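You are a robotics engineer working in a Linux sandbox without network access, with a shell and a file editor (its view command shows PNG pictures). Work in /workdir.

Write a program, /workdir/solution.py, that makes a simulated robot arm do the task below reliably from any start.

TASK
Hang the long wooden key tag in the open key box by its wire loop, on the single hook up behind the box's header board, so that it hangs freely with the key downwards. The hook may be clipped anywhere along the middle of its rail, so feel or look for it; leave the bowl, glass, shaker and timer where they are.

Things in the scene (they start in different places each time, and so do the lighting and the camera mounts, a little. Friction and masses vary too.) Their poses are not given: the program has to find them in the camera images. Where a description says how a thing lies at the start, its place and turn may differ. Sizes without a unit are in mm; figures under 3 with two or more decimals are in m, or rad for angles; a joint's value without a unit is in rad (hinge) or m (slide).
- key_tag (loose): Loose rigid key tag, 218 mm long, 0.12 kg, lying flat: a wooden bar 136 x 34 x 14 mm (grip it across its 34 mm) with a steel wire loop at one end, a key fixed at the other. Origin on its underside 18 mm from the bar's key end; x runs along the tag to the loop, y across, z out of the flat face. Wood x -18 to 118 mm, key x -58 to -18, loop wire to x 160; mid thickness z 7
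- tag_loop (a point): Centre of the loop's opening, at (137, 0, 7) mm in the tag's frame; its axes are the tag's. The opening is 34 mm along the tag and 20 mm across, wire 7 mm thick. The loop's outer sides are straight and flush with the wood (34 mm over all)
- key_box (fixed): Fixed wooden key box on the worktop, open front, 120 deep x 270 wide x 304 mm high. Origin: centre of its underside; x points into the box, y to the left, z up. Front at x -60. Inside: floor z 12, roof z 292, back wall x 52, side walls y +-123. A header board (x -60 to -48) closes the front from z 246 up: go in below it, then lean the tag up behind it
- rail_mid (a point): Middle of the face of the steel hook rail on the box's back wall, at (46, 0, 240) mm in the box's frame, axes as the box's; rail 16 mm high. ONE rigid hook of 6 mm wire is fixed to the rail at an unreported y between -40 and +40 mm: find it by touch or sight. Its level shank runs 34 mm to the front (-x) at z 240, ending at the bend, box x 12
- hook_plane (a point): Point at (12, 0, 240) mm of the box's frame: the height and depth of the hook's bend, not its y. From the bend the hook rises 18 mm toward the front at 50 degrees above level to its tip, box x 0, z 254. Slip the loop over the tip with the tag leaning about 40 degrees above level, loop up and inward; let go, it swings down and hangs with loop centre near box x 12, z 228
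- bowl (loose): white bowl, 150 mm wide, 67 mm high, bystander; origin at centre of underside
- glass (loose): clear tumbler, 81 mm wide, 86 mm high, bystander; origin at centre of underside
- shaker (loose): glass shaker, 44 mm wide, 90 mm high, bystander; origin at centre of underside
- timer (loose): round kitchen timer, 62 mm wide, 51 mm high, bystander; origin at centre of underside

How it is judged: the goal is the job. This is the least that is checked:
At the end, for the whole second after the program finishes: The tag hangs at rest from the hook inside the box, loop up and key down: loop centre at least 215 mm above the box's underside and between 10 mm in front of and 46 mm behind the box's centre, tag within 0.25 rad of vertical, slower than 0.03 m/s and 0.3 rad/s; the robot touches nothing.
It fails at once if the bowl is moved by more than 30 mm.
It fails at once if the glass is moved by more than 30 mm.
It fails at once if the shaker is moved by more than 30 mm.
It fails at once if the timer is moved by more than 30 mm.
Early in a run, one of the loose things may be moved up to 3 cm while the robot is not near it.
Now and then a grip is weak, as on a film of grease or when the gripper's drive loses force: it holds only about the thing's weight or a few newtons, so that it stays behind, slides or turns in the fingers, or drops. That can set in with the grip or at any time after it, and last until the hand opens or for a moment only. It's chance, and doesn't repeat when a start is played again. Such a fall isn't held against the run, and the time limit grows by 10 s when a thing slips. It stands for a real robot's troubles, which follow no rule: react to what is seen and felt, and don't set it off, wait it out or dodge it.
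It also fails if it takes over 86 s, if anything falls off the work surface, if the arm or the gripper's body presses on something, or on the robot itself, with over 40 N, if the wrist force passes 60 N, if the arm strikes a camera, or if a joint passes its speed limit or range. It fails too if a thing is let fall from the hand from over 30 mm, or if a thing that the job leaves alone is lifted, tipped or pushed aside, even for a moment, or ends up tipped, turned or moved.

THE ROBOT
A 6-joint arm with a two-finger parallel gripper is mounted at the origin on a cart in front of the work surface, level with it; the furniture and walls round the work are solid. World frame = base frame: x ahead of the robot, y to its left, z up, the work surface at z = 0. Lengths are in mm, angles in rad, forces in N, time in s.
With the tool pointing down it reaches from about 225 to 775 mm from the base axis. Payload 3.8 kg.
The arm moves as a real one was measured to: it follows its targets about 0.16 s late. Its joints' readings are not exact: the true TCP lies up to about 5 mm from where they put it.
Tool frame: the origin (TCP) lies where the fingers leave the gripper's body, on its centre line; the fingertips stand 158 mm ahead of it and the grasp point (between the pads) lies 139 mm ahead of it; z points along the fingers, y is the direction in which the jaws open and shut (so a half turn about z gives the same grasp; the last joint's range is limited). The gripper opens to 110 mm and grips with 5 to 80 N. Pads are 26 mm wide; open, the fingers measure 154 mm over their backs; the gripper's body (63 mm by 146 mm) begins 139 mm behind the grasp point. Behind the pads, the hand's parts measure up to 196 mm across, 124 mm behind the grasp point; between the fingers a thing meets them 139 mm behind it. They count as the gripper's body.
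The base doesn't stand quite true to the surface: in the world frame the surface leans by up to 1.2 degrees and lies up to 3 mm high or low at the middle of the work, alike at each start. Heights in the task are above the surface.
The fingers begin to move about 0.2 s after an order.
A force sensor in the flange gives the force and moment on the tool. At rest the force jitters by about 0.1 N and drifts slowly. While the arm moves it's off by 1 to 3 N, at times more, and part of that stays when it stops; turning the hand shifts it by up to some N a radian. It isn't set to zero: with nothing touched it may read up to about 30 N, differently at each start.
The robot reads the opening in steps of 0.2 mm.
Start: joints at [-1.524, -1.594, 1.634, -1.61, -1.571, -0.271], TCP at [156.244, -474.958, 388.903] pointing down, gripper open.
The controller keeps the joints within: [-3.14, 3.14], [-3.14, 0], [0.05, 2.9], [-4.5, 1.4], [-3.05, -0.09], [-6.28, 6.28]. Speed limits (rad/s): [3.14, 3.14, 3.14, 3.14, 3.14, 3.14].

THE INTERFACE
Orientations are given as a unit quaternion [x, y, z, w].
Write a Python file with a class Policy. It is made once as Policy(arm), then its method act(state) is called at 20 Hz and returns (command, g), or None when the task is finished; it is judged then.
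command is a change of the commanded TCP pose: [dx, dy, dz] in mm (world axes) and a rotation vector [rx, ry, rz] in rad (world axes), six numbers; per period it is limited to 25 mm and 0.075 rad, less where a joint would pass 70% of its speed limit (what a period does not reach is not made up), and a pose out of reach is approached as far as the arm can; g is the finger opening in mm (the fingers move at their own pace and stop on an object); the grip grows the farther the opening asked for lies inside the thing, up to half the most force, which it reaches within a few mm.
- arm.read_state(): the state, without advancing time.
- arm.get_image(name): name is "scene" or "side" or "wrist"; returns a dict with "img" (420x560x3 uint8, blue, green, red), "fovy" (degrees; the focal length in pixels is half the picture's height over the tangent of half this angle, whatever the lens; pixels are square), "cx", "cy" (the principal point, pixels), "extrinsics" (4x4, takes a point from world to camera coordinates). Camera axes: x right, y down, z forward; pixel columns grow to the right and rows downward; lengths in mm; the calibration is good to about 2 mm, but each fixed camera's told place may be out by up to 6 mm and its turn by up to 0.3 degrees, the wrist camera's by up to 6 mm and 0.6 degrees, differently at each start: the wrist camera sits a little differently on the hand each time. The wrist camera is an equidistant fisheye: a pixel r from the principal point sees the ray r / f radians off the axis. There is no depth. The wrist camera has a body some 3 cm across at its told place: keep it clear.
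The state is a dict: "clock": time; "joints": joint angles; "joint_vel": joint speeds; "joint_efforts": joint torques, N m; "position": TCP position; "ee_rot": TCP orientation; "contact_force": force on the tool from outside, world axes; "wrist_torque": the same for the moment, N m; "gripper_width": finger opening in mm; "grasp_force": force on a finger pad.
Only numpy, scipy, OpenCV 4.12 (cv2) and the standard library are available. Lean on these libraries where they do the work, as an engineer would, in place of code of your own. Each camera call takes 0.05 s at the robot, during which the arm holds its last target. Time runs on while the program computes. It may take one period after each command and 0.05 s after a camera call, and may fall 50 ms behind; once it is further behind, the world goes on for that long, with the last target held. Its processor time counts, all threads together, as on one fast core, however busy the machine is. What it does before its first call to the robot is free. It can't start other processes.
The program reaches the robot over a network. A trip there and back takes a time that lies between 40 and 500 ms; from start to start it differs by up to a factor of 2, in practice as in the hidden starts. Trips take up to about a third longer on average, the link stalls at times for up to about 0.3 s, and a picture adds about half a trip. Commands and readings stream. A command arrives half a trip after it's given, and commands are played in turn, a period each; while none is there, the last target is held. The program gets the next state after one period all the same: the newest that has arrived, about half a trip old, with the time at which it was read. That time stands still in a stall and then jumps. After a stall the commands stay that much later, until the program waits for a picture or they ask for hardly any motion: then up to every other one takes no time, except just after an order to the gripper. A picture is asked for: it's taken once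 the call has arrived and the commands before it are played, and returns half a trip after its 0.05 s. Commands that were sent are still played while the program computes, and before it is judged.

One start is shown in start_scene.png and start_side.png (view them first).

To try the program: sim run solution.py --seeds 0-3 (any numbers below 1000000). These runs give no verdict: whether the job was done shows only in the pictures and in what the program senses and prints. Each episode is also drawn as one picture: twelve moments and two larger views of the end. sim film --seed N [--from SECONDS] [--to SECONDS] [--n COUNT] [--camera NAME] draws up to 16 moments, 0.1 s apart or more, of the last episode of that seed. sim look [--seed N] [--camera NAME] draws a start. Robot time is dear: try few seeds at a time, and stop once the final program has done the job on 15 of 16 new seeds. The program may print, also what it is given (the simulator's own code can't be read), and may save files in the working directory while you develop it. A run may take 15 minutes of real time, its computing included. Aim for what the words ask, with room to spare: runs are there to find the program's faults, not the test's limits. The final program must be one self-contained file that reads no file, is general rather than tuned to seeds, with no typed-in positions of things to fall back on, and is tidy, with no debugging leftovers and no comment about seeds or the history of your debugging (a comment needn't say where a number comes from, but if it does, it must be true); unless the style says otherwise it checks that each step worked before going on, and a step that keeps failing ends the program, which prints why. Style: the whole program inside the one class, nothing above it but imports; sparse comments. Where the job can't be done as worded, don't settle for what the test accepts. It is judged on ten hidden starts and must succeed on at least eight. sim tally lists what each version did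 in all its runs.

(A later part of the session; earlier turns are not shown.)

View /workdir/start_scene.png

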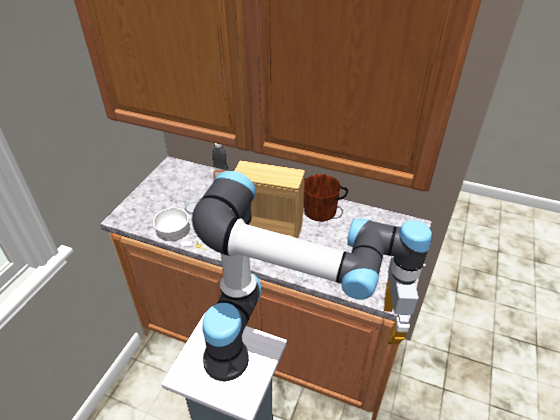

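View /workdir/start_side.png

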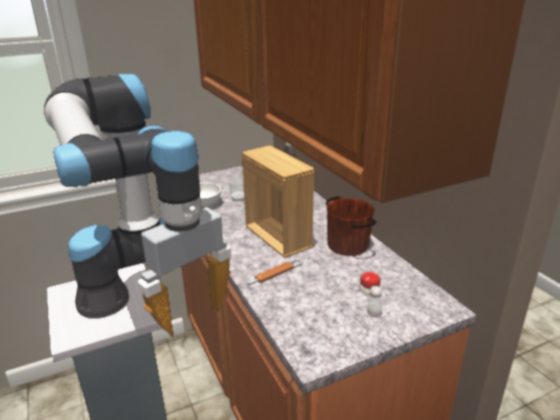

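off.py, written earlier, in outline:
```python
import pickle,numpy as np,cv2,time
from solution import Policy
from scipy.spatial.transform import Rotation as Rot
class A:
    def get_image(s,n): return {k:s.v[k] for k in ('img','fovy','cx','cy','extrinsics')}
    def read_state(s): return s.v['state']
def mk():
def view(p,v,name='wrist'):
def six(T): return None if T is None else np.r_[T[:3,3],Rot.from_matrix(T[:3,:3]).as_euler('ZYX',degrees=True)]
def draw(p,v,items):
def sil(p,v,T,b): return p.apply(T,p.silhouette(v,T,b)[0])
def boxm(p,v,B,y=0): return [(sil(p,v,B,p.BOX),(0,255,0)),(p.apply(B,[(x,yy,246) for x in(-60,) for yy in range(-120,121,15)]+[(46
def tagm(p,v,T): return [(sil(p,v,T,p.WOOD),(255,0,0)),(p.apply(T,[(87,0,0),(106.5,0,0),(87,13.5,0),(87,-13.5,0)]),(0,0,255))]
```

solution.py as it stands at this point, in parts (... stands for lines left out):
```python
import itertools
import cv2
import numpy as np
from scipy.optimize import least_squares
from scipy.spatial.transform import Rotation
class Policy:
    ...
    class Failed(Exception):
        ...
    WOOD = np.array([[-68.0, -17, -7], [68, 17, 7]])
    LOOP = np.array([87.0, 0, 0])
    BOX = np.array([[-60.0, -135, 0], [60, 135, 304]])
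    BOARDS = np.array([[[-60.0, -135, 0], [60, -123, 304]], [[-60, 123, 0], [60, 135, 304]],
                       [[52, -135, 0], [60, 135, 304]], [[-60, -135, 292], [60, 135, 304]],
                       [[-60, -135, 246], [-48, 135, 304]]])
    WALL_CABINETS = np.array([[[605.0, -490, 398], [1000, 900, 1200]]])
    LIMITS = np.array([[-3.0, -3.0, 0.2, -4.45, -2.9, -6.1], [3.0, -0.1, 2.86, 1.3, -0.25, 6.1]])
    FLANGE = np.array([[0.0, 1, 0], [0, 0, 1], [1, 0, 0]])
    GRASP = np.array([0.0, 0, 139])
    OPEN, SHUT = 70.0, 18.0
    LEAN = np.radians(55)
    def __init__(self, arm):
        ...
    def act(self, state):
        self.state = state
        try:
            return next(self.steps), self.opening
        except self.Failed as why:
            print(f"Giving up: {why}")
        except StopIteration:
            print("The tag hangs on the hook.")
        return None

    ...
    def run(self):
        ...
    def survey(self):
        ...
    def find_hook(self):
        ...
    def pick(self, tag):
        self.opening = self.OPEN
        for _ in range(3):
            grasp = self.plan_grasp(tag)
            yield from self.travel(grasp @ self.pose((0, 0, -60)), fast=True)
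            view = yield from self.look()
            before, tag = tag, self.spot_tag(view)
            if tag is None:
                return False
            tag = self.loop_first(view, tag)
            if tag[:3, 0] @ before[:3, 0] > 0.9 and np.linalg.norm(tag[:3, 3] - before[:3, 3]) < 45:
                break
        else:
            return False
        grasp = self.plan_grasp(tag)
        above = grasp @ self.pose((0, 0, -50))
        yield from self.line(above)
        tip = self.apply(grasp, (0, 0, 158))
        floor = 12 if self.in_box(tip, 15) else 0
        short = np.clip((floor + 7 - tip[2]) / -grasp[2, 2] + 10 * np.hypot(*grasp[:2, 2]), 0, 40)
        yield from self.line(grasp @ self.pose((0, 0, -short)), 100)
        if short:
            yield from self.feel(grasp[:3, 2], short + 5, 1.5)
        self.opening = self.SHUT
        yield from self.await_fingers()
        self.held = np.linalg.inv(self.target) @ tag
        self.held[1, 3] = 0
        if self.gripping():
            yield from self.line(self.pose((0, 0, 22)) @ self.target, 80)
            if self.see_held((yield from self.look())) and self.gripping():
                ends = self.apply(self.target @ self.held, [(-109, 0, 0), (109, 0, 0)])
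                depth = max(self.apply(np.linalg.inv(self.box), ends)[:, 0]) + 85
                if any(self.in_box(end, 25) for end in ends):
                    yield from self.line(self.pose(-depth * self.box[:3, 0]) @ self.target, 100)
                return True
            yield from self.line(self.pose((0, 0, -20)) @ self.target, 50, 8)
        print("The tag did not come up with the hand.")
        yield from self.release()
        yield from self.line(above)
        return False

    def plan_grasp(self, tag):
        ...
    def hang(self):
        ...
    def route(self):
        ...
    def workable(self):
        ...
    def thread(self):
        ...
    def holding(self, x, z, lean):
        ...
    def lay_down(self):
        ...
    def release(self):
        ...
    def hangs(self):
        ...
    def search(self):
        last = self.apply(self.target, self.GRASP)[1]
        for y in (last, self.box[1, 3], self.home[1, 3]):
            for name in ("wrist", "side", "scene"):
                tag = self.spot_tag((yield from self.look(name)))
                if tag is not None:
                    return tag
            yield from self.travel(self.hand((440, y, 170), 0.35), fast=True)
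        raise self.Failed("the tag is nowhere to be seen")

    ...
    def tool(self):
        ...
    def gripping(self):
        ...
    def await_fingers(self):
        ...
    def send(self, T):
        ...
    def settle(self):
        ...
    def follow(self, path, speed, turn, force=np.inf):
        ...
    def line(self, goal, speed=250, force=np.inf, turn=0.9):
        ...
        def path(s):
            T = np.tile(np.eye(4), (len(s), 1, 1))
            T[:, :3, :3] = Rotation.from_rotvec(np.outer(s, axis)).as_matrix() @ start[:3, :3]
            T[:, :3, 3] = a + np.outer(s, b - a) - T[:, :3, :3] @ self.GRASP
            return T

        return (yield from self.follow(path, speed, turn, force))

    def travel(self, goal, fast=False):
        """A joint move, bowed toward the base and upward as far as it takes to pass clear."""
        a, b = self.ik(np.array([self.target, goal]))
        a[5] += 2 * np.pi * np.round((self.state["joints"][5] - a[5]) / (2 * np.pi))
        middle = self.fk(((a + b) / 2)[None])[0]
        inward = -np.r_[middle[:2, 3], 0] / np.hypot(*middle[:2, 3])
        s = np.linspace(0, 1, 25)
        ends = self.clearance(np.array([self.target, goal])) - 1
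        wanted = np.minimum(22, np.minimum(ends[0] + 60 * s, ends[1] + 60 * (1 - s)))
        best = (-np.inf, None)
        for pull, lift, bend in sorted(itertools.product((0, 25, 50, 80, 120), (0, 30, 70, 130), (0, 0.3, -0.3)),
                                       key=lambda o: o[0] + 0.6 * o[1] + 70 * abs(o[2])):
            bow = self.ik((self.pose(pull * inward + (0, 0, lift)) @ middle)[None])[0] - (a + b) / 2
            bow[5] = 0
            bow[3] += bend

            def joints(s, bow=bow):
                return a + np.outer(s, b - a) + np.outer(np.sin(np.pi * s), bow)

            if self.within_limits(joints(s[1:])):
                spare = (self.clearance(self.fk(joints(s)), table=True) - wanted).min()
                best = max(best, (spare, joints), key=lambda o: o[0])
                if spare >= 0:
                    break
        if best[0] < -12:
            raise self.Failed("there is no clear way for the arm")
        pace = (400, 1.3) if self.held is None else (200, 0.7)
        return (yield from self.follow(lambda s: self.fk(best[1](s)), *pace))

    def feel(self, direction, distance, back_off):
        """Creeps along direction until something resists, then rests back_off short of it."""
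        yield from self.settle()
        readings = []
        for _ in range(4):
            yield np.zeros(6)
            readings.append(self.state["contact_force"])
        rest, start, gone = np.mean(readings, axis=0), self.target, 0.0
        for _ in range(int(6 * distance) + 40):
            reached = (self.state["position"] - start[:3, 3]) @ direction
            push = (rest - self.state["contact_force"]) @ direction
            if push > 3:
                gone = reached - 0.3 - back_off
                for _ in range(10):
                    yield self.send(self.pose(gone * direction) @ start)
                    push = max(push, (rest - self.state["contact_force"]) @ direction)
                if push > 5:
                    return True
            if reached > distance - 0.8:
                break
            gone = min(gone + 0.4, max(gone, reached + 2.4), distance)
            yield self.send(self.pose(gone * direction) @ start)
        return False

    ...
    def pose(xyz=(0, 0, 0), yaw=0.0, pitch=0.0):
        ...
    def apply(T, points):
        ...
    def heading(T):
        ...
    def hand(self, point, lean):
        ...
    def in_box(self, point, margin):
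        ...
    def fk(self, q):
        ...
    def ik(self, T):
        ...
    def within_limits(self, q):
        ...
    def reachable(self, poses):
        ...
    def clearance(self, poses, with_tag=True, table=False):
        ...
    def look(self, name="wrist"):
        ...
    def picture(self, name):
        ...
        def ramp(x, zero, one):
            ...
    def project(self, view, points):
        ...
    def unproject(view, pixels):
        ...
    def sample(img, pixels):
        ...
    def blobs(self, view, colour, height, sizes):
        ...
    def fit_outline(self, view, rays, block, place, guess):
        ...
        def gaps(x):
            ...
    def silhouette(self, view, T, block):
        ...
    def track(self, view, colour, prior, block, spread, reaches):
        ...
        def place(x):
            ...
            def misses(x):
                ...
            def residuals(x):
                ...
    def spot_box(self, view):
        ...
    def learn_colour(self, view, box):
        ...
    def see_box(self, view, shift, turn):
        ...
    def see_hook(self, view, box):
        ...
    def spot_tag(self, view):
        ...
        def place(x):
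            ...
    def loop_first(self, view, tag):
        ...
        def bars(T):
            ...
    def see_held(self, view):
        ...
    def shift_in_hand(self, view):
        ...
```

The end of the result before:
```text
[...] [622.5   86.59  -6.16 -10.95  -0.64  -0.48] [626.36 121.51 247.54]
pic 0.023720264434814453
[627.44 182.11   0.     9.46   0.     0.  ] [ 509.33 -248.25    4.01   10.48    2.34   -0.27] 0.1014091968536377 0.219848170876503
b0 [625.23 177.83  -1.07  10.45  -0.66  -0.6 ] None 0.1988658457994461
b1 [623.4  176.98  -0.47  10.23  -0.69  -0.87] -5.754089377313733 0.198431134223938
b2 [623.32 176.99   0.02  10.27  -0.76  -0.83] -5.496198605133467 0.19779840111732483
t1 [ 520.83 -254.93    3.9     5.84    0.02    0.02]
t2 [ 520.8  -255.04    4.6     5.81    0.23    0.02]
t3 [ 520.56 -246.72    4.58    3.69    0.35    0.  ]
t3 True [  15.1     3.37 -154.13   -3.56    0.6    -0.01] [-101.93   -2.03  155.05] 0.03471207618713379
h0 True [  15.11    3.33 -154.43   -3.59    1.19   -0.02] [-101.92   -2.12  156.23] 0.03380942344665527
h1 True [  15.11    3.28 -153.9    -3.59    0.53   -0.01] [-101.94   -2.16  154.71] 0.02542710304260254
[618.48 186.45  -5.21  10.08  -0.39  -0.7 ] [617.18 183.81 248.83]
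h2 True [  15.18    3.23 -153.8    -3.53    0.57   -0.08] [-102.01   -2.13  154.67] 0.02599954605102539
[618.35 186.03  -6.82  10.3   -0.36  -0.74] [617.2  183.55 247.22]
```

```bash
cd /workdir; cp s2.py solution.py; rm s2.py off2.py; cat > mock.py <<'E'
import numpy as np,time,sys
from solution import Policy
from scipy.spatial.transform import Rotation as Rot
np.set_printoptions(precision=2,suppress=True,linewidth=170)
class M(Policy):
    def survey(s): s.box=s.B; s.home=s.T
    def picture(s,n): return {}
    def see_box(s,*a): return s.B
    def see_hook(s,*a): return s.y
    def spot_tag(s,v): return s.T2
    def loop_first(s,v,t): return t
    def see_held(s,v): return True
    def feel(s,d,dist,b):
        yield s.send(s.pose(d*min(dist,7 if s.held is None else 8))@s.target); return True
    def route(s):
        r=Policy.route(s); s.lean=np.degrees(np.arccos(-r[-1][2,2])); return r
    def hangs(s):
        yield from s.travel(s.box @ s.hand((-90, s.hook_y, 135), 1.05)); return True
def go(B,T,y,T2=None):
    p=M(None);p.B,p.T,p.y=B,T,y;p.T2=T if T2 is None else T2
    q=np.array([-1.524,-1.594,1.634,-1.61,-1.571,-0.271]);X=p.fk(q[None])[0];w=110;n=0;mc=99;mq=0;mr=0;mx=999;t=time.time();q3=0
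    while 1:
        r=p.act(dict(position=X[:3,3].copy(),ee_rot=Rot.from_matrix(X[:3,:3]).as_quat(),joints=q,contact_force=np.zeros(3),gripper_width=w))
        if r is None:break
        d,g=r;w=max(g,32);X=X.copy();X[:3,3]+=d[:3];X[:3,:3]=Rot.from_rotvec(d[3:]).as_matrix()@X[:3,:3]
        q2=p.ik(X[None])[0];q2[5]+=2*np.pi*np.round((q[5]-q2[5])/2/np.pi);mq=max(mq,np.abs(q2-q).max());q=q2;n+=1;mr=max(mr,np.linalg.norm(d[3:]),np.linalg.norm(d[:3])*.003)
        mc=min(mc,p.clearance(X[None],False)[0]);q3=max(q3,q[2])
        if p.held is not None: mx=min(mx,(X@p.held)[0,3])
    return 'T%.1f clr%.0f dq%.3f dr%.3f comx%.0f q3 %.2f lean %.0f'%(n/20,mc,mq,mr,mx,q3,getattr(p,'lean',0))
if __name__=='__main__':
  rg=np.random.default_rng(0);P=Policy.pose
  for i in range(30):
    b=rg.uniform((595,60,-.3),(660,220,.3));t=rg.uniform((485,-320,-.6),(545,-130,.6));y=rg.uniform(-40,40)
    print(b,t,'%.0f'%y,end=' ');print(go(P((b[0],b[1],0),b[2]),P((t[0],t[1],7),t[2]),y))
E
python3 mock.py | sed 'N;s/\n/ /;s/The tag hangs on the hook.//'
```

```text
[636.4  103.17  -0.28] [ 485.99 -165.48    0.5 ] 9  T21.4 clr25 dq0.084 dr0.065 comx354 q3 2.53 lean 80
[642.42 146.98   0.26] [ 533.95 -319.48    0.43] -37  T20.4 clr25 dq0.083 dr0.064 comx411 q3 2.72 lean 78
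[642.43  88.1    0.22] [ 517.49 -263.05   -0.09] -38  T19.4 clr24 dq0.085 dr0.064 comx441 q3 2.73 lean 78
[603.08 167.3    0.09] [ 521.92 -247.1     0.6 ] 38  T20.8 clr22 dq0.084 dr0.064 comx384 q3 2.71 lean 75
[639.56 164.07   0.11] [ 508.34 -294.33    0.27] 2  T20.1 clr32 dq0.084 dr0.065 comx398 q3 2.69 lean 75
[615.17 137.73   0.23] [ 541.04 -252.02    0.09] -14  T20.1 clr20 dq0.084 dr0.064 comx386 q3 2.81 lean 75
[633.63 114.07  -0.07] [ 538.42 -276.84    0.15] -33 Giving up: there is no clear way for the arm T9.3 clr22 dq0.085 dr0.065 comx538 q3 2.58 lean 75
[649.12 185.94  -0.16] [ 537.59 -308.87   -0.2 ] -28 Giving up: there is no clear way for the arm T9.4 clr21 dq0.085 dr0.065 comx538 q3 2.39 lean 80
[624.27 187.41  -0.16] [ 488.12 -243.14   -0.36] -33 Giving up: there is no clear way for the arm T9.4 clr22 dq0.085 dr0.065 comx488 q3 2.43 lean 78
[632.72 107.79   0.1 ] [ 496.97 -141.     -0.16] -32  T19.2 clr30 dq0.084 dr0.064 comx419 q3 2.78 lean 75
[635.89 208.34  -0.04] [ 542.28 -225.02   -0.09] 10 Giving up: there is no clear way for the arm T9.4 clr19 dq0.084 dr0.064 comx542 q3 2.46 lean 80
[659.68 211.83  -0.02] [ 530.46 -225.49    0.04] 23  T20.8 clr25 dq0.084 dr0.065 comx413 q3 2.46 lean 80
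[621.95 177.52   0.13] [ 540.92 -298.16    0.27] 34  T20.5 clr20 dq0.082 dr0.065 comx415 q3 2.68 lean 75
[657.92  62.35   0.22] [ 543.87 -138.13   -0.42] 38  T19.1 clr17 dq0.084 dr0.064 comx493 q3 2.73 lean 78
[652.85 191.58  -0.01] [ 498.94 -167.64    0.51] -19  T21.1 clr28 dq0.085 dr0.065 comx371 q3 2.58 lean 80
[630.03 130.84   0.26] [ 487.43 -180.92    0.14] -38  T19.0 clr24 dq0.085 dr0.064 comx468 q3 2.77 lean 75
[641.75  62.56   0.15] [ 515.77 -143.47   -0.52] 27  T18.6 clr32 dq0.085 dr0.064 comx472 q3 2.77 lean 75
[599.33 115.09  -0.04] [ 542.96 -213.18   -0.29] -21 Giving up: there is no clear way for the arm T9.2 clr18 dq0.084 dr0.064 comx543 q3 2.67 lean 72
[652.73  96.14  -0.23] [ 502.3  -208.64    0.06] 25  T21.1 clr25 dq0.083 dr0.064 comx378 q3 2.50 lean 80
[631.43 106.15  -0.05] [ 534.09 -200.96    0.55] -10  T20.5 clr26 dq0.083 dr0.065 comx419 q3 2.72 lean 75
[630.92 155.03   0.21] [ 493.73 -242.76    0.49] -37  T20.1 clr25 dq0.085 dr0.065 comx371 q3 2.76 lean 75
[648.48 126.46   0.2 ] [ 485.6  -250.64   -0.51] 12  T18.9 clr29 dq0.084 dr0.064 comx486 q3 2.74 lean 75
[612.8  172.42   0.27] [ 492.61 -155.69   -0.53] -10  T18.9 clr26 dq0.084 dr0.064 comx476 q3 2.80 lean 75
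[622.94 138.22   0.29] [ 531.54 -261.32   -0.28] 29  T19.3 clr26 dq0.084 dr0.065 comx456 q3 2.79 lean 75
[652.28 141.71  -0.09] [ 544.7  -259.97   -0.38] 30 Giving up: there is no clear way for the arm T9.1 clr16 dq0.085 dr0.065 comx545 q3 2.49 lean 80
[647.8  166.86   0.28] [ 540.54 -177.83    0.43] -20  T19.6 clr20 dq0.085 dr0.064 comx522 q3 2.71 lean 78
[604.18 167.21   0.13] [ 495.02 -244.84    0.49] 5  T20.2 clr28 dq0.083 dr0.065 comx366 q3 2.77 lean 72
[632.59  91.06   0.02] [ 516.41 -303.1     0.58] 6  T20.6 clr25 dq0.085 dr0.065 comx394 q3 2.75 lean 75
[595.42 183.62   0.29] [ 520.39 -259.26   -0.37] 14  T19.8 clr35 dq0.083 dr0.064 comx377 q3 2.82 lean 72
[607.68 152.43   0.06] [ 542.75 -306.27   -0.  ] 20 Giving up: there is no clear way for the arm T9.1 clr18 dq0.085 dr0.065 comx543 q3 2.65 lean 75
```

```bash
cd /workdir; python3 - <<'E'
s=open('solution.py').read()
a=s.index('    def travel(self'); b=s.index('    def feel(self')
s=s[:a]+'''    def travel(self, goal):
        """A joint move, bent so as to pass clear of everything and keep a held tag over the worktop."""
        a, b = self.ik(np.array([self.target, goal]))
        a[5] += 2 * np.pi * np.round((self.state["joints"][5] - a[5]) / (2 * np.pi))
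        s = np.linspace(0, 1, 31)
        ends = self.clearance(np.array([self.target, goal])) - 1
        wanted = np.minimum(22, np.minimum(ends[0] + 60 * s, ends[1] + 60 * (1 - s)))

        def bend(T, s, x):
            pull, lift, twist, lean = (np.sin(np.pi * np.outer(s, (1, 2))) @ x.reshape(2, 4)).T
            point = T[:, :3, 3] + T[:, :3, :3] @ self.GRASP
            point[:, :2] *= (1 - pull / np.hypot(*point[:, :2].T))[:, None]
            point[:, 2] += lift
            T = T.copy()
            T[:, :3, :3] = (Rotation.from_rotvec(np.outer(twist / 100, (0, 0, 1))).as_matrix() @ T[:, :3, :3]
                            @ Rotation.from_rotvec(np.outer(lean / 100, (0, 1, 0))).as_matrix())
            T[:, :3, 3] = point - T[:, :3, :3] @ self.GRASP
            return T

        straight = self.fk(a + np.outer(s, b - a))

        def faults(x):
            T = bend(straight, s, x)
            q = np.nan_to_num(self.ik(T)[1:-1, :5], nan=9)
            over = np.maximum(self.LIMITS[0, :5] - q, q - self.LIMITS[1, :5]).max(1)
            out = np.r_[wanted - self.clearance(T, table=True), 300 * over]
            if self.held is not None:
                out = np.r_[out, 0.08 * (self.WORKTOP_EDGE + 90 - (T @ self.held)[:, 0, 3])]
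            return np.r_[np.maximum(out, 0), 0.04 * x]

        guesses = [np.r_[guess, np.zeros(5)] for guess in itertools.product((0, 50, 110), (0, 60), (0, 60, -60))]
        for guess in sorted(guesses, key=lambda x: np.sum(faults(x) ** 2))[:4]:
            fit = least_squares(faults, guess, x_scale=20, max_nfev=14, ftol=0.01, diff_step=1e-4)
            if fit.fun[:2 * len(s) - 2].max() < 8:
                break
        else:
            raise self.Failed("there is no clear way for the arm")
        pace = (400, 1.3) if self.held is None else (220, 0.8)
        return (yield from self.follow(lambda s: bend(self.fk(a + np.outer(s, b - a)), s, fit.x), *pace))

'''+s[b:]
s=s.replace(', fast=True','')
s=s.replace("    LIMITS =","    WORKTOP_EDGE = 390.0\n    LIMITS =")
s=s.replace(", diff_step=1e-4","")
open('solution.py','w').write(s)
m=open('mock.py').read()
m=m.replace("return 'T%.1f","return 'cpu%.1f '%(time.time()-t)+'T%.1f")
open('mock.py','w').write(m)
E
export OMP_NUM_THREADS=1 OPENBLAS_NUM_THREADS=1; python3 mock.py | sed 'N;s/\n/ /;s/The tag hangs on the hook.//'
```

```text
[636.4  103.17  -0.28] [ 485.99 -165.48    0.5 ] 9  cpu1.5 T21.6 clr20 dq0.084 dr0.065 comx452 q3 2.59 lean 80
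[642.42 146.98   0.26] [ 533.95 -319.48    0.43] -37  cpu1.4 T19.7 clr22 dq0.083 dr0.064 comx520 q3 2.73 lean 78
[642.43  88.1    0.22] [ 517.49 -263.05   -0.09] -38  cpu1.2 T18.8 clr24 dq0.085 dr0.064 comx505 q3 2.73 lean 78
[603.08 167.3    0.09] [ 521.92 -247.1     0.6 ] 38  cpu1.4 T20.2 clr22 dq0.084 dr0.065 comx472 q3 2.71 lean 75
[639.56 164.07   0.11] [ 508.34 -294.33    0.27] 2  cpu1.2 T19.7 clr21 dq0.086 dr0.065 comx496 q3 2.78 lean 75
[615.17 137.73   0.23] [ 541.04 -252.02    0.09] -14  cpu1.6 T19.2 clr20 dq0.083 dr0.064 comx486 q3 2.84 lean 75
[633.63 114.07  -0.07] [ 538.42 -276.84    0.15] -33  cpu1.5 T20.1 clr21 dq0.085 dr0.065 comx479 q3 2.83 lean 75
[649.12 185.94  -0.16] [ 537.59 -308.87   -0.2 ] -28  cpu1.5 T20.8 clr22 dq0.084 dr0.065 comx480 q3 2.68 lean 80
[624.27 187.41  -0.16] [ 488.12 -243.14   -0.36] -33  cpu1.9 T20.9 clr21 dq0.088 dr0.064 comx456 q3 2.86 lean 78
[632.72 107.79   0.1 ] [ 496.97 -141.     -0.16] -32  cpu1.3 T18.7 clr22 dq0.084 dr0.064 comx479 q3 2.84 lean 75
[635.89 208.34  -0.04] [ 542.28 -225.02   -0.09] 10  cpu1.3 T20.9 clr19 dq0.083 dr0.065 comx477 q3 2.63 lean 80
[659.68 211.83  -0.02] [ 530.46 -225.49    0.04] 23  cpu1.3 T20.6 clr21 dq0.084 dr0.065 comx498 q3 2.63 lean 80
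[621.95 177.52   0.13] [ 540.92 -298.16    0.27] 34  cpu1.3 T20.1 clr20 dq0.082 dr0.064 comx491 q3 2.75 lean 75
[657.92  62.35   0.22] [ 543.87 -138.13   -0.42] 38  cpu1.3 T19.3 clr17 dq0.084 dr0.064 comx524 q3 2.73 lean 78
[652.85 191.58  -0.01] [ 498.94 -167.64    0.51] -19  cpu1.8 T20.4 clr22 dq0.084 dr0.065 comx483 q3 2.63 lean 80
[630.03 130.84   0.26] [ 487.43 -180.92    0.14] -38  cpu1.1 T19.2 clr24 dq0.085 dr0.064 comx487 q3 2.76 lean 75
[641.75  62.56   0.15] [ 515.77 -143.47   -0.52] 27  cpu1.2 T18.8 clr22 dq0.085 dr0.065 comx506 q3 2.77 lean 75
[599.33 115.09  -0.04] [ 542.96 -213.18   -0.29] -21  cpu1.5 T20.4 clr18 dq0.084 dr0.065 comx473 q3 2.81 lean 72
[652.73  96.14  -0.23] [ 502.3  -208.64    0.06] 25  cpu1.4 T20.8 clr20 dq0.083 dr0.064 comx467 q3 2.64 lean 80
[631.43 106.15  -0.05] [ 534.09 -200.96    0.55] -10  cpu1.6 T20.2 clr22 dq0.083 dr0.064 comx469 q3 2.72 lean 75
[630.92 155.03   0.21] [ 493.73 -242.76    0.49] -37  cpu1.2 T19.3 clr22 dq0.083 dr0.065 comx494 q3 2.78 lean 75
[648.48 126.46   0.2 ] [ 485.6  -250.64   -0.51] 12  cpu1.1 T18.5 clr29 dq0.084 dr0.064 comx486 q3 2.73 lean 75
[612.8  172.42   0.27] [ 492.61 -155.69   -0.53] -10  cpu1.1 T18.4 clr26 dq0.084 dr0.064 comx479 q3 2.81 lean 75
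[622.94 138.22   0.29] [ 531.54 -261.32   -0.28] 29  cpu1.3 T18.9 clr26 dq0.084 dr0.065 comx492 q3 2.80 lean 75
[652.28 141.71  -0.09] [ 544.7  -259.97   -0.38] 30  cpu1.5 T20.6 clr16 dq0.085 dr0.065 comx481 q3 2.52 lean 80
[647.8  166.86   0.28] [ 540.54 -177.83    0.43] -20  cpu1.2 T19.4 clr20 dq0.085 dr0.064 comx507 q3 2.70 lean 78
[604.18 167.21   0.13] [ 495.02 -244.84    0.49] 5  cpu1.3 T19.8 clr22 dq0.084 dr0.065 comx479 q3 2.80 lean 72
[632.59  91.06   0.02] [ 516.41 -303.1     0.58] 6  cpu1.3 T20.2 clr22 dq0.085 dr0.065 comx479 q3 2.75 lean 75
[595.42 183.62   0.29] [ 520.39 -259.26   -0.37] 14  cpu1.3 T18.9 clr22 dq0.083 dr0.065 comx471 q3 2.86 lean 72
[607.68 152.43   0.06] [ 542.75 -306.27   -0.  ] 20  cpu1.3 T20.7 clr18 dq0.085 dr0.065 comx470 q3 2.73 lean 75
```

```bash
cd /workdir; cat > dev.py <<'E'
import sys; sys.path.insert(0,'/workdir')
import numpy as np,pickle,inspect
import solution
from scipy.spatial.transform import Rotation as Rot
np.set_printoptions(precision=1,suppress=True,linewidth=170)
def six(T): return None if T is None else np.r_[T[:3,3],Rot.from_matrix(T[:3,:3]).as_euler('ZYX',degrees=True)]
class Policy(solution.Policy):
    def __init__(s,arm):
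        super().__init__(arm); s.pics=[]; s.tr=[]; s.sc=[]; s.name=None; s.slip=False
    def log(s,*a): print('%5.1f'%s.state['clock'],*a)
    def act(s,st):
        r=super().act(st); s.tr.append((st,s.target,s.opening))
        if r is None or len(s.tr)%100==0: pickle.dump((s.pics,s.tr),open('/workdir/d/r_%s.pkl'%s.name,'wb'))
        return r
    def picture(s,n):
        v=super().picture(n)
        s.pics.append(dict({k:v[k] for k in('fovy','cx','cy','extrinsics')},img=v['img'].astype('u1'),name=n,state=s.state,held=None if s.held is None else s.held.copy(),box=getattr(s,'box',None),hook_y=getattr(s,'hook_y',None),box_red=s.box_red,by=inspect.currentframe().f_back.f_back.f_code.co_name)); s.sc=[]
        return v
    def track(s,*a):
        r=super().track(*a); s.sc.append(round(float(r[1]),2)); return r
    def survey(s):
        super().survey(); s.name='%.0f_%.0f'%tuple(s.box[:2,3]); s.log('name',s.name,six(s.box)[:4],six(s.home)[:4],s.sc)
    def see_box(s,*a):
        r=super().see_box(*a); s.log('box',six(r),s.sc[-1]); return r
    def see_hook(s,*a):
        r=super().see_hook(*a); s.log('hook',r); return r
    def loop_first(s,*a):
        r=super().loop_first(*a); s.log('tag',six(r),s.sc); return r
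    def see_held(s,v):
        r=super().see_held(v); L=s.apply(s.held,s.LOOP); s.log('held',r,'loop',L,'ang',six(s.pose(pitch=np.pi)@s.held)[3:],'inbox',s.apply(np.linalg.inv(s.box)@s.tool(),L),s.sc,'w%.1f f%.0f'%(s.state['gripper_width'],s.state['grasp_force'])); return r
    def feel(s,d,*a):
        p=s.target[:3,3].copy();n=len(s.tr);r=yield from super().feel(d,*a)
        F=np.array([t[0]['contact_force'] for t in s.tr[n:]])@d
        s.log('feel',r,'%.1f of %.1f'%((s.target[:3,3]-p)@d,a[0]),'peak %.1f'%(np.median(F[:12])-F.min()),'tipz %.1f'%s.apply(s.target,(0,0,158))[2]); return r
    def follow(s,*a):
        n=len(s.tr);r=yield from super().follow(*a)
        if len(a)>2 and a[2]<99 and len(s.tr)>n:
            F=np.array([t[0]['contact_force'] for t in s.tr[n:]]); s.fm=getattr(s,'fm',[])+[round(float(np.linalg.norm(F-F[0],axis=1).max()),1)]
        if not r: s.log('STOPPED',s.state['gripper_width'],s.state['grasp_force'],s.apply(s.target,s.GRASP))
        return r
    def thread(s):
        s.fm=[];r=yield from super().thread(); s.log('thread',r,s.fm,'lean %.0f'%np.degrees(np.arccos(-s.target[2,2]))); return r
    def hangs(s):
        n=len(s.pics);r=yield from super().hangs(); s.log('hangs',r,len(s.pics)-n,s.sc); return r
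    def search(s):
        r=yield from super().search(); s.log('search',s.pics[-1]['name'],six(r),s.sc); return r
E
sim run dev.py --seeds 0-2
```

```text
seed 0: stopped at 86.00 s: out of time (86.0 s, 0.44 s of it while the program computed)
  peaks (forces smoothed over 0.04 s; joint_speed as a share of its limit): {'wrist_N': 16.42, 'joint_speed': 0.54}
  printed:
      0.2 name 627_94 [626.6  93.9   0.  -11.8] [ 514.4 -240.9    7.    14.2] [0.99, 0.0, 0.0, 0.0, 0.55, 0.3, 0.62, 0.96]
      3.9 box [627.9  84.9   1.  -11.4  -0.4  -0.9] 1.0
      5.5 box [626.5  85.8   1.7 -11.5  -0.9  -0.8] 0.9
      5.5 hook 32.90370882742886
     10.6 tag [ 510.7 -266.5    3.3    8.6    0.2   -0.3] [1.0]
     14.5 feel True 6.0 of 27.7 peak 17.1 tipz 1.0
     16.6 held True loop [-90.6  -0.5 152.5] ang [ 0.3 -1.1 -0.1] inbox [  38.8 -339.3   20.9] [0.89] w31.6 f40
     20.9 held True loop [-90.5  -0.4 151.6] ang [ 0.5 -1.5 -0.2] inbox [-76.8  33.1 190.2] [0.84] w31.6 f40
     20.9 box [623.1  86.2  -6.1 -10.9  -0.7  -0.5] 0.93
     24.0 held True loop [-59.4  -1.  133.3] ang [ -0.4 -21.2   0.5] inbox [-46.3  32.4 250.5] [0.48, 0.87] w31.6 f40
     26.7 thread False [2.1, 1.9, 1.7, 1.9] lean 55
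    The loop did not go onto the hook.
    Laying the tag down to grip it afresh.
     54.5 feel True 81.3 of 109.7 peak 6.0 tipz 23.4
     56.4 search wrist [ 497.1 -242.     3.5   18.    -0.     0. ] [1.0]
     57.9 tag [ 495.9 -243.1    3.4   17.9   -0.7    0. ] [1.0]
     61.7 feel True 6.4 of 27.8 peak 14.3 tipz 0.7
     63.9 held True loop [-90.9  -0.7 153.6] ang [ 0.2 -0.5  0.1] inbox [  14.1 -306.5   31.4] [0.81] w31.6 f40
     68.0 held True loop [-91.1  -0.5 152.8] ang [ 0.4 -0.6 -0.1] inbox [-76.6  33.2 190.4] [0.84] w31.6 f40
     68.0 box [623.1  86.2  -6.2 -10.8  -0.7  -0.5] 0.93
     71.0 held True loop [-60.7  -1.2 135.3] ang [ -0.6 -20.3   0.6] inbox [-45.   32.3 250.2] [0.48, 0.87] w31.6 f40
     73.8 thread False [1.5, 2.2, 1.4, 1.7] lean 55
    The loop did not go onto the hook.
    Laying the tag down to grip it afresh.
seed 1: stopped at 86.00 s: out of time (86.0 s, 0.32 s of it while the program computed)
  peaks (forces smoothed over 0.04 s; joint_speed as a share of its limit): {'wrist_N': 21.96, 'joint_speed': 0.54}
  printed:
      0.2 name 627_182 [627.4 182.1   0.    9.5] [ 509.3 -248.3    7.    10.5] [1.0, 1.0]
      3.4 box [625.1 178.   -0.7  10.5  -0.7  -0.6] 0.97
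      5.1 box [623.6 177.3  -0.1  10.3  -0.7  -0.8] 0.88
      5.1 hook -5.939073209994512
      9.7 tag [ 520.5 -255.3    3.9    5.8   -0.1    0. ] [1.0]
     13.4 feel True 5.9 of 27.1 peak 13.9 tipz 1.1
     15.5 held True loop [-90.5   3.2 154.6] ang [-0.8 -0.5  0.2] inbox [ -91.7 -411.1   21.7] [0.9] w31.6 f40
     18.6 held True loop [-90.5   3.  153.5] ang [-0.9 -1.   0.4] inbox [-77.1  -6.1 190.3] [0.83] w31.6 f40
     18.6 box [618.6 186.4  -7.1  10.3  -0.4  -0.7] 0.92
     21.6 held True loop [-60.    2.9 135.2] ang [ -2.1 -20.8   1.1] inbox [-45.8  -6.4 250.8] [0.5, 0.89] w31.6 f40
     24.3 thread False [1.2, 1.7, 1.7, 1.9] lean 55
    The loop did not go onto the hook.
    Laying the tag down to grip it afresh.
     45.9 feel True 92.9 of 109.3 peak 6.2 tipz 11.4
     47.8 search wrist [ 493.5 -243.9    3.2   14.9   -0.    -0. ] [1.0]
     49.2 tag [ 491.7 -244.9    2.4   14.9   -0.7    0. ] [1.0]
     53.0 feel True 6.5 of 28.7 peak 15.5 tipz 0.6
     55.0 held True loop [-92.4   2.9 158.2] ang [-0.9  1.8 -0. ] inbox [-114.2 -391.9   26.7] [1.0] w31.6 f40
     58.1 held True loop [-92.6   2.8 156.8] ang [-1.   1.4  0.1] inbox [-77.1  -6.  190.6] [1.0] w31.6 f40
     58.1 box [618.7 186.3  -6.9  10.3  -0.4  -0.7] 0.92
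     61.2 held True loop [-63.9   3.4 138.5] ang [ -0.5 -18.5  -0.1] inbox [-44.1  -5.7 250.9] [0.49, 0.89] w31.6 f40
     64.0 thread False [1.6, 1.8, 2.0, 1.4] lean 57
    The loop did not go onto the hook.
    Laying the tag down to grip it afresh.
seed 2: stopped at 28.32 s: the arm or the gripper's body pressed on something with over 40 N (28.32 s, 0.28 s of it while the program computed)
  peaks (forces smoothed over 0.04 s; joint_speed as a share of its limit): {'wrist_N': 17.17, 'joint_speed': 0.54}
  printed:
      0.3 name 618_103 [618.2 102.8   0.   -9.8] [ 499.  -273.7    7.    -0.6] [1.0, 0.83, 0.84, 0.83, 0.29, 0.19, 0.21]
      4.0 box [617.6  91.3  -0.4  -9.5  -0.4  -0.2] 0.99
      5.8 box [615.9  91.7   1.5  -9.4  -0.7  -0.3] 0.89
      5.8 hook 18.041271419630913
     10.8 tag [ 498.2 -280.4    1.    -3.6   -0.6   -0. ] [1.0]
     14.8 feel True 6.2 of 30.1 peak 16.9 tipz 0.9
     17.2 held True loop [-90.7  -0.5 156. ] ang [ 0.3 -0.7 -0.2] inbox [  30.8 -378.1   22.1] [0.81] w31.6 f40
     21.6 held True loop [-90.9  -0.3 154.5] ang [ 0.4 -1.2 -0.3] inbox [-77.1  18.2 190.8] [0.84] w31.6 f40
     21.6 box [610.9  88.3  -8.3  -9.8  -0.8  -0.5] 0.93
     24.6 held True loop [-59.8  -1.  139.1] ang [ -0.6 -20.5   0.6] inbox [-43.8  17.5 248.8] [0.49, 0.89] w31.6 f40
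     27.2 thread False [1.1, 1.5, 2.1, 1.6] lean 55
    The loop did not go onto the hook.
    Laying the tag down to grip it afresh.
seed 0 drawn, picture: /workdir/pics/film_12_0.png
seed 1 drawn, picture: /workdir/pics/film_12_1.png
seed 2 drawn, picture: /workdir/pics/film_12_2.png
3 run
```

```bash
cd /workdir; cat > show.py <<'E'
import sys
from off import *
def load(n): return pickle.load(open(f'd/r_{n}.pkl','rb'))
def pv(p,q):
    p.box_red=q['box_red'];p.box=q['box'];p.held=q['held'];p.hook_y=q['hook_y'];return view(p,q,q['name'])
if __name__=='__main__':
    pics,tr=load(sys.argv[1]);print([(i,q['by'],round(q['state']['clock'],1)) for i,q in enumerate(pics)])
    o=[]
    for i in sys.argv[2:]:
        q=pics[int(i)];p=mk();v=pv(p,q);it=[]
        if p.held is not None: it=tagm(p,v,p.tool()@p.held)
        im=draw(p,v,it);im[:210,:280]=cv2.resize((v['tag']*255).astype('u1'),(280,210))[...,None]
        o.append(cv2.resize(im,None,fx=.8,fy=.8,interpolation=cv2.INTER_AREA))
    if len(o)%2:o.append(o[0]*0)
    if o: cv2.imwrite('m.png',np.vstack([np.hstack(o[i:i+2]) for i in range(0,len(o),2)]))
E
python3 show.py 627_94 3 4 5 6; sim film --seed 2 --from 26.5 --to 28.4 --n 6 --camera side
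```

View /workdir/m.png

View /workdir/pics/film_12_2.png

```text
[(0, 'survey', 0.2), (1, 'find_hook', 3.9), (2, 'find_hook', 5.5), (3, 'pick', 10.6), (4, 'pick', 16.6), (5, 'hang', 20.9), (6, 'thread', 24.0), (7, 'search', 56.4), (8, 'pick', 57.9), (9, 'pick', 63.9), (10, 'hang', 68.0), (11, 'thread', 71.0)]
picture: /workdir/pics/part_0_2.png
```

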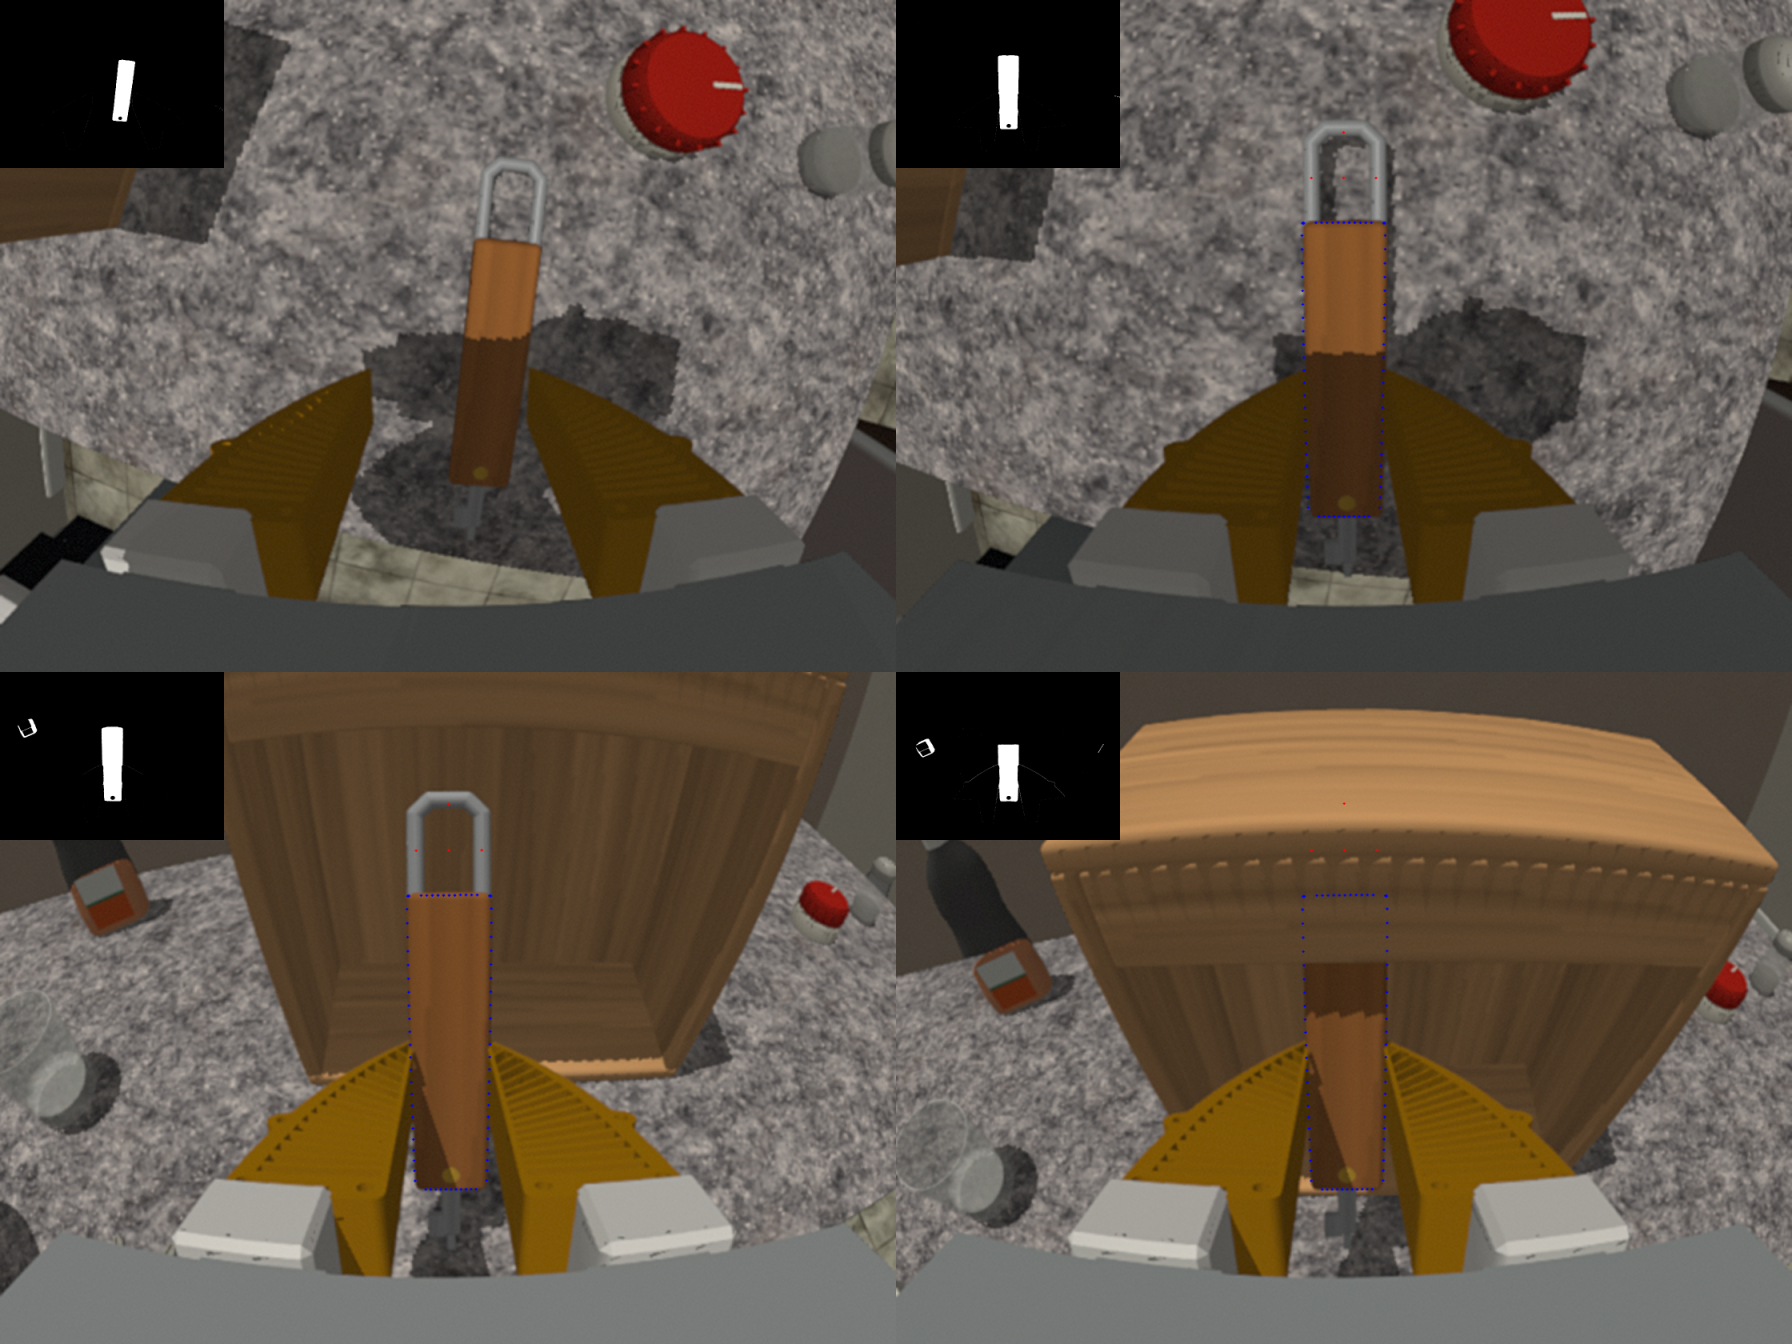

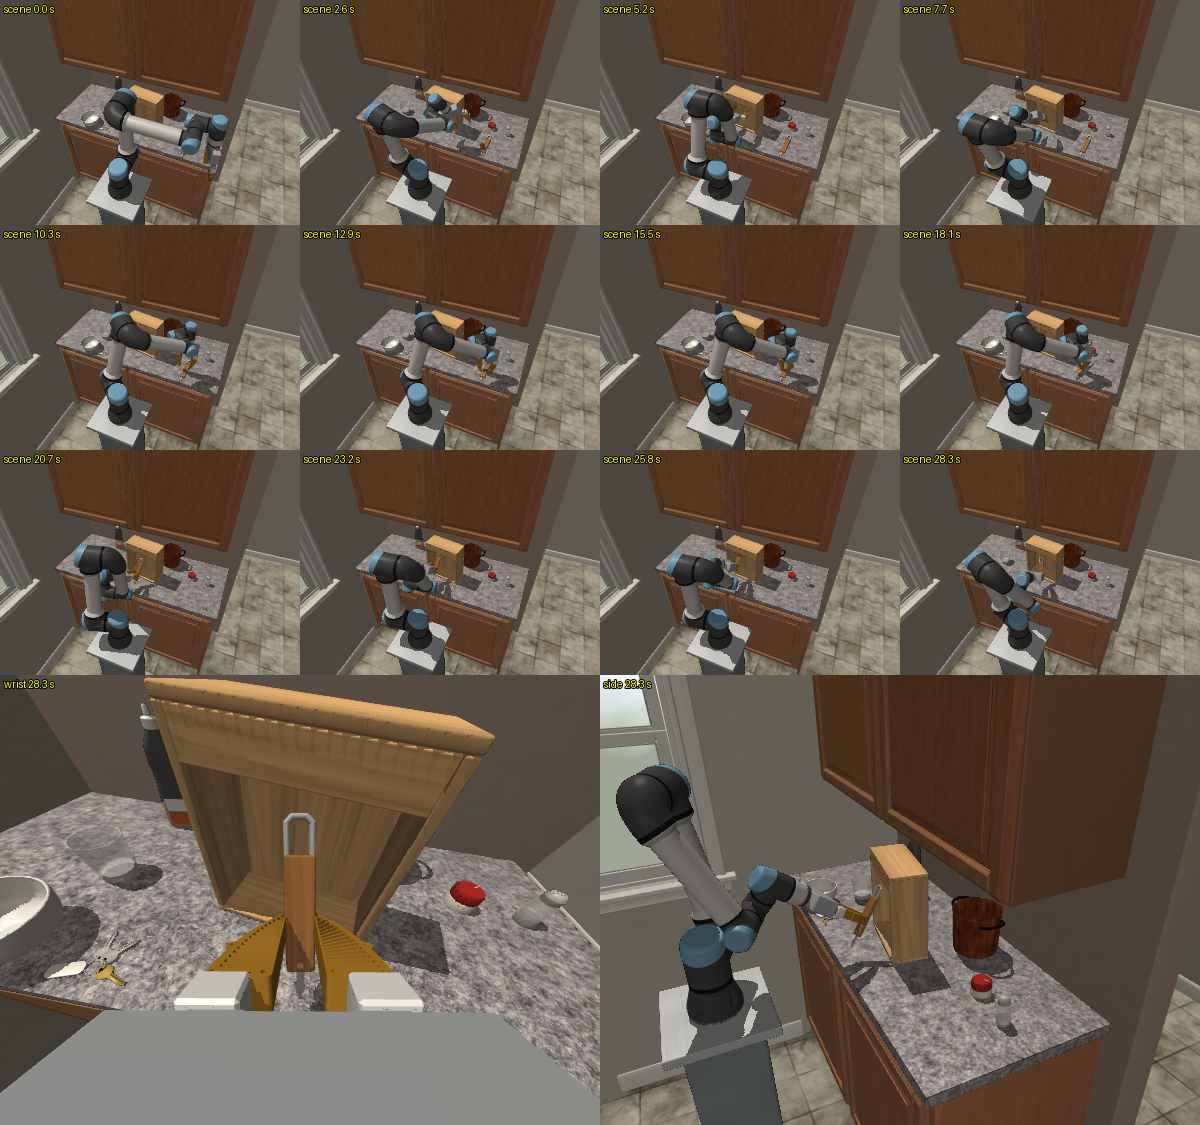

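```bash
cd /workdir; cat > t.py <<'E'
from show import *
from mock import M
pics,tr=load('618_103')
def rh(q): return 425*np.cos(q[:,1])+392.2*np.cos(q[:,1]+q[:,2]), -425*np.sin(q[:,1])-392.2*np.sin(q[:,1]+q[:,2])
import glob
for f in glob.glob('d/r_*'):
    Q=np.array([t[0]['joints'] for t in pickle.load(open(f,'rb'))[1]]);r,h=rh(Q);d=np.hypot(np.maximum(r-65,0),np.maximum(h-70,0));i=d.argmin();print(f,d[i],r[i],h[i],Q[:,2].max())
q=pics[5];p=mk();v=pv(p,q);p.box=pics[6]['box'];p.target=p.tool();pv(p,pics[6]);p.opening=18;p.home=p.pose((499,-273.7,7),-.01)
p.held=pics[6]['held'];p.see_held(pv(p,pics[6]));p.state=q['state'];p.target=p.tool()
g=p.lay_down()
for i in range(26):
    next(g);Q=p.ik(p.target[None]);print(i,Q[0],np.array(rh(Q)).ravel())
E
python3 t.py
```

```text
d/r_627_182.pkl 57.63812034144519 122.61370118120021 71.6776032600967 2.80914
d/r_618_103.pkl 104.12359567530444 169.12359567530444 67.26340309154403 2.699496
d/r_627_94.pkl 72.68130604220536 126.62121573571514 108.54086168280583 2.738772
Laying the tag down to grip it afresh.
0 [ 0.18 -1.52  2.66 -3.64 -1.85  0.2 ] [184.85  68.4 ]
1 [ 0.17 -1.53  2.67 -3.65 -1.83  0.18] [182.24  68.24]
2 [ 0.14 -1.53  2.68 -3.65 -1.8   0.16] [178.31  68.03]
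3 [ 0.11 -1.55  2.69 -3.66 -1.77  0.12] [173.04  67.82]
4 [ 0.07 -1.56  2.71 -3.67 -1.72  0.08] [166.45  67.66]
5 [ 0.02 -1.58  2.72 -3.68 -1.66  0.02] [158.54  67.6 ]
6 [-0.04 -1.6   2.75 -3.68 -1.59 -0.04] [149.33  67.75]
7 [-0.11 -1.63  2.77 -3.67 -1.51 -0.12] [139.13  68.21]
8 [-0.19 -1.66  2.79 -3.66 -1.42 -0.19] [129.51  68.97]
9 [-0.27 -1.7   2.81 -3.63 -1.34 -0.26] [120.55  70.04]
10 [-0.34 -1.73  2.82 -3.59 -1.26 -0.34] [112.11  71.47]
11 [-0.42 -1.78  2.84 -3.54 -1.17 -0.42] [104.26  73.34]
12 [-0.5  -1.82  2.85 -3.48 -1.09 -0.5 ] [97.13 75.69]
13 [-0.57 -1.87  2.86 -3.41 -1.01 -0.59] [90.99 78.52]
14 [-0.64 -1.91  2.86 -3.32 -0.94 -0.67] [85.97 81.79]
15 [-0.7  -1.96  2.86 -3.24 -0.89 -0.75] [82.29 85.19]
16 [-0.75 -2.    2.86 -3.15 -0.84 -0.83] [79.55 88.91]
17 [-0.8  -2.03  2.86 -3.07 -0.79 -0.9 ] [77.74 92.77]
18 [-0.84 -2.06  2.85 -2.98 -0.76 -0.98] [76.71 96.94]
19 [-0.88 -2.09  2.84 -2.9  -0.73 -1.05] [ 76.44 101.44]
20 [-0.91 -2.11  2.83 -2.81 -0.7  -1.12] [ 76.98 106.19]
21 [-0.94 -2.13  2.82 -2.73 -0.67 -1.2 ] [ 78.43 111.48]
22 [-0.97 -2.14  2.8  -2.64 -0.65 -1.28] [ 80.78 116.95]
23 [-1.   -2.14  2.78 -2.56 -0.63 -1.36] [ 84.48 123.23]
24 [-1.03 -2.14  2.76 -2.47 -0.62 -1.44] [ 89.45 129.76]
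25 [-1.06 -2.13  2.74 -2.39 -0.6  -1.53] [ 95.92 136.63]
```

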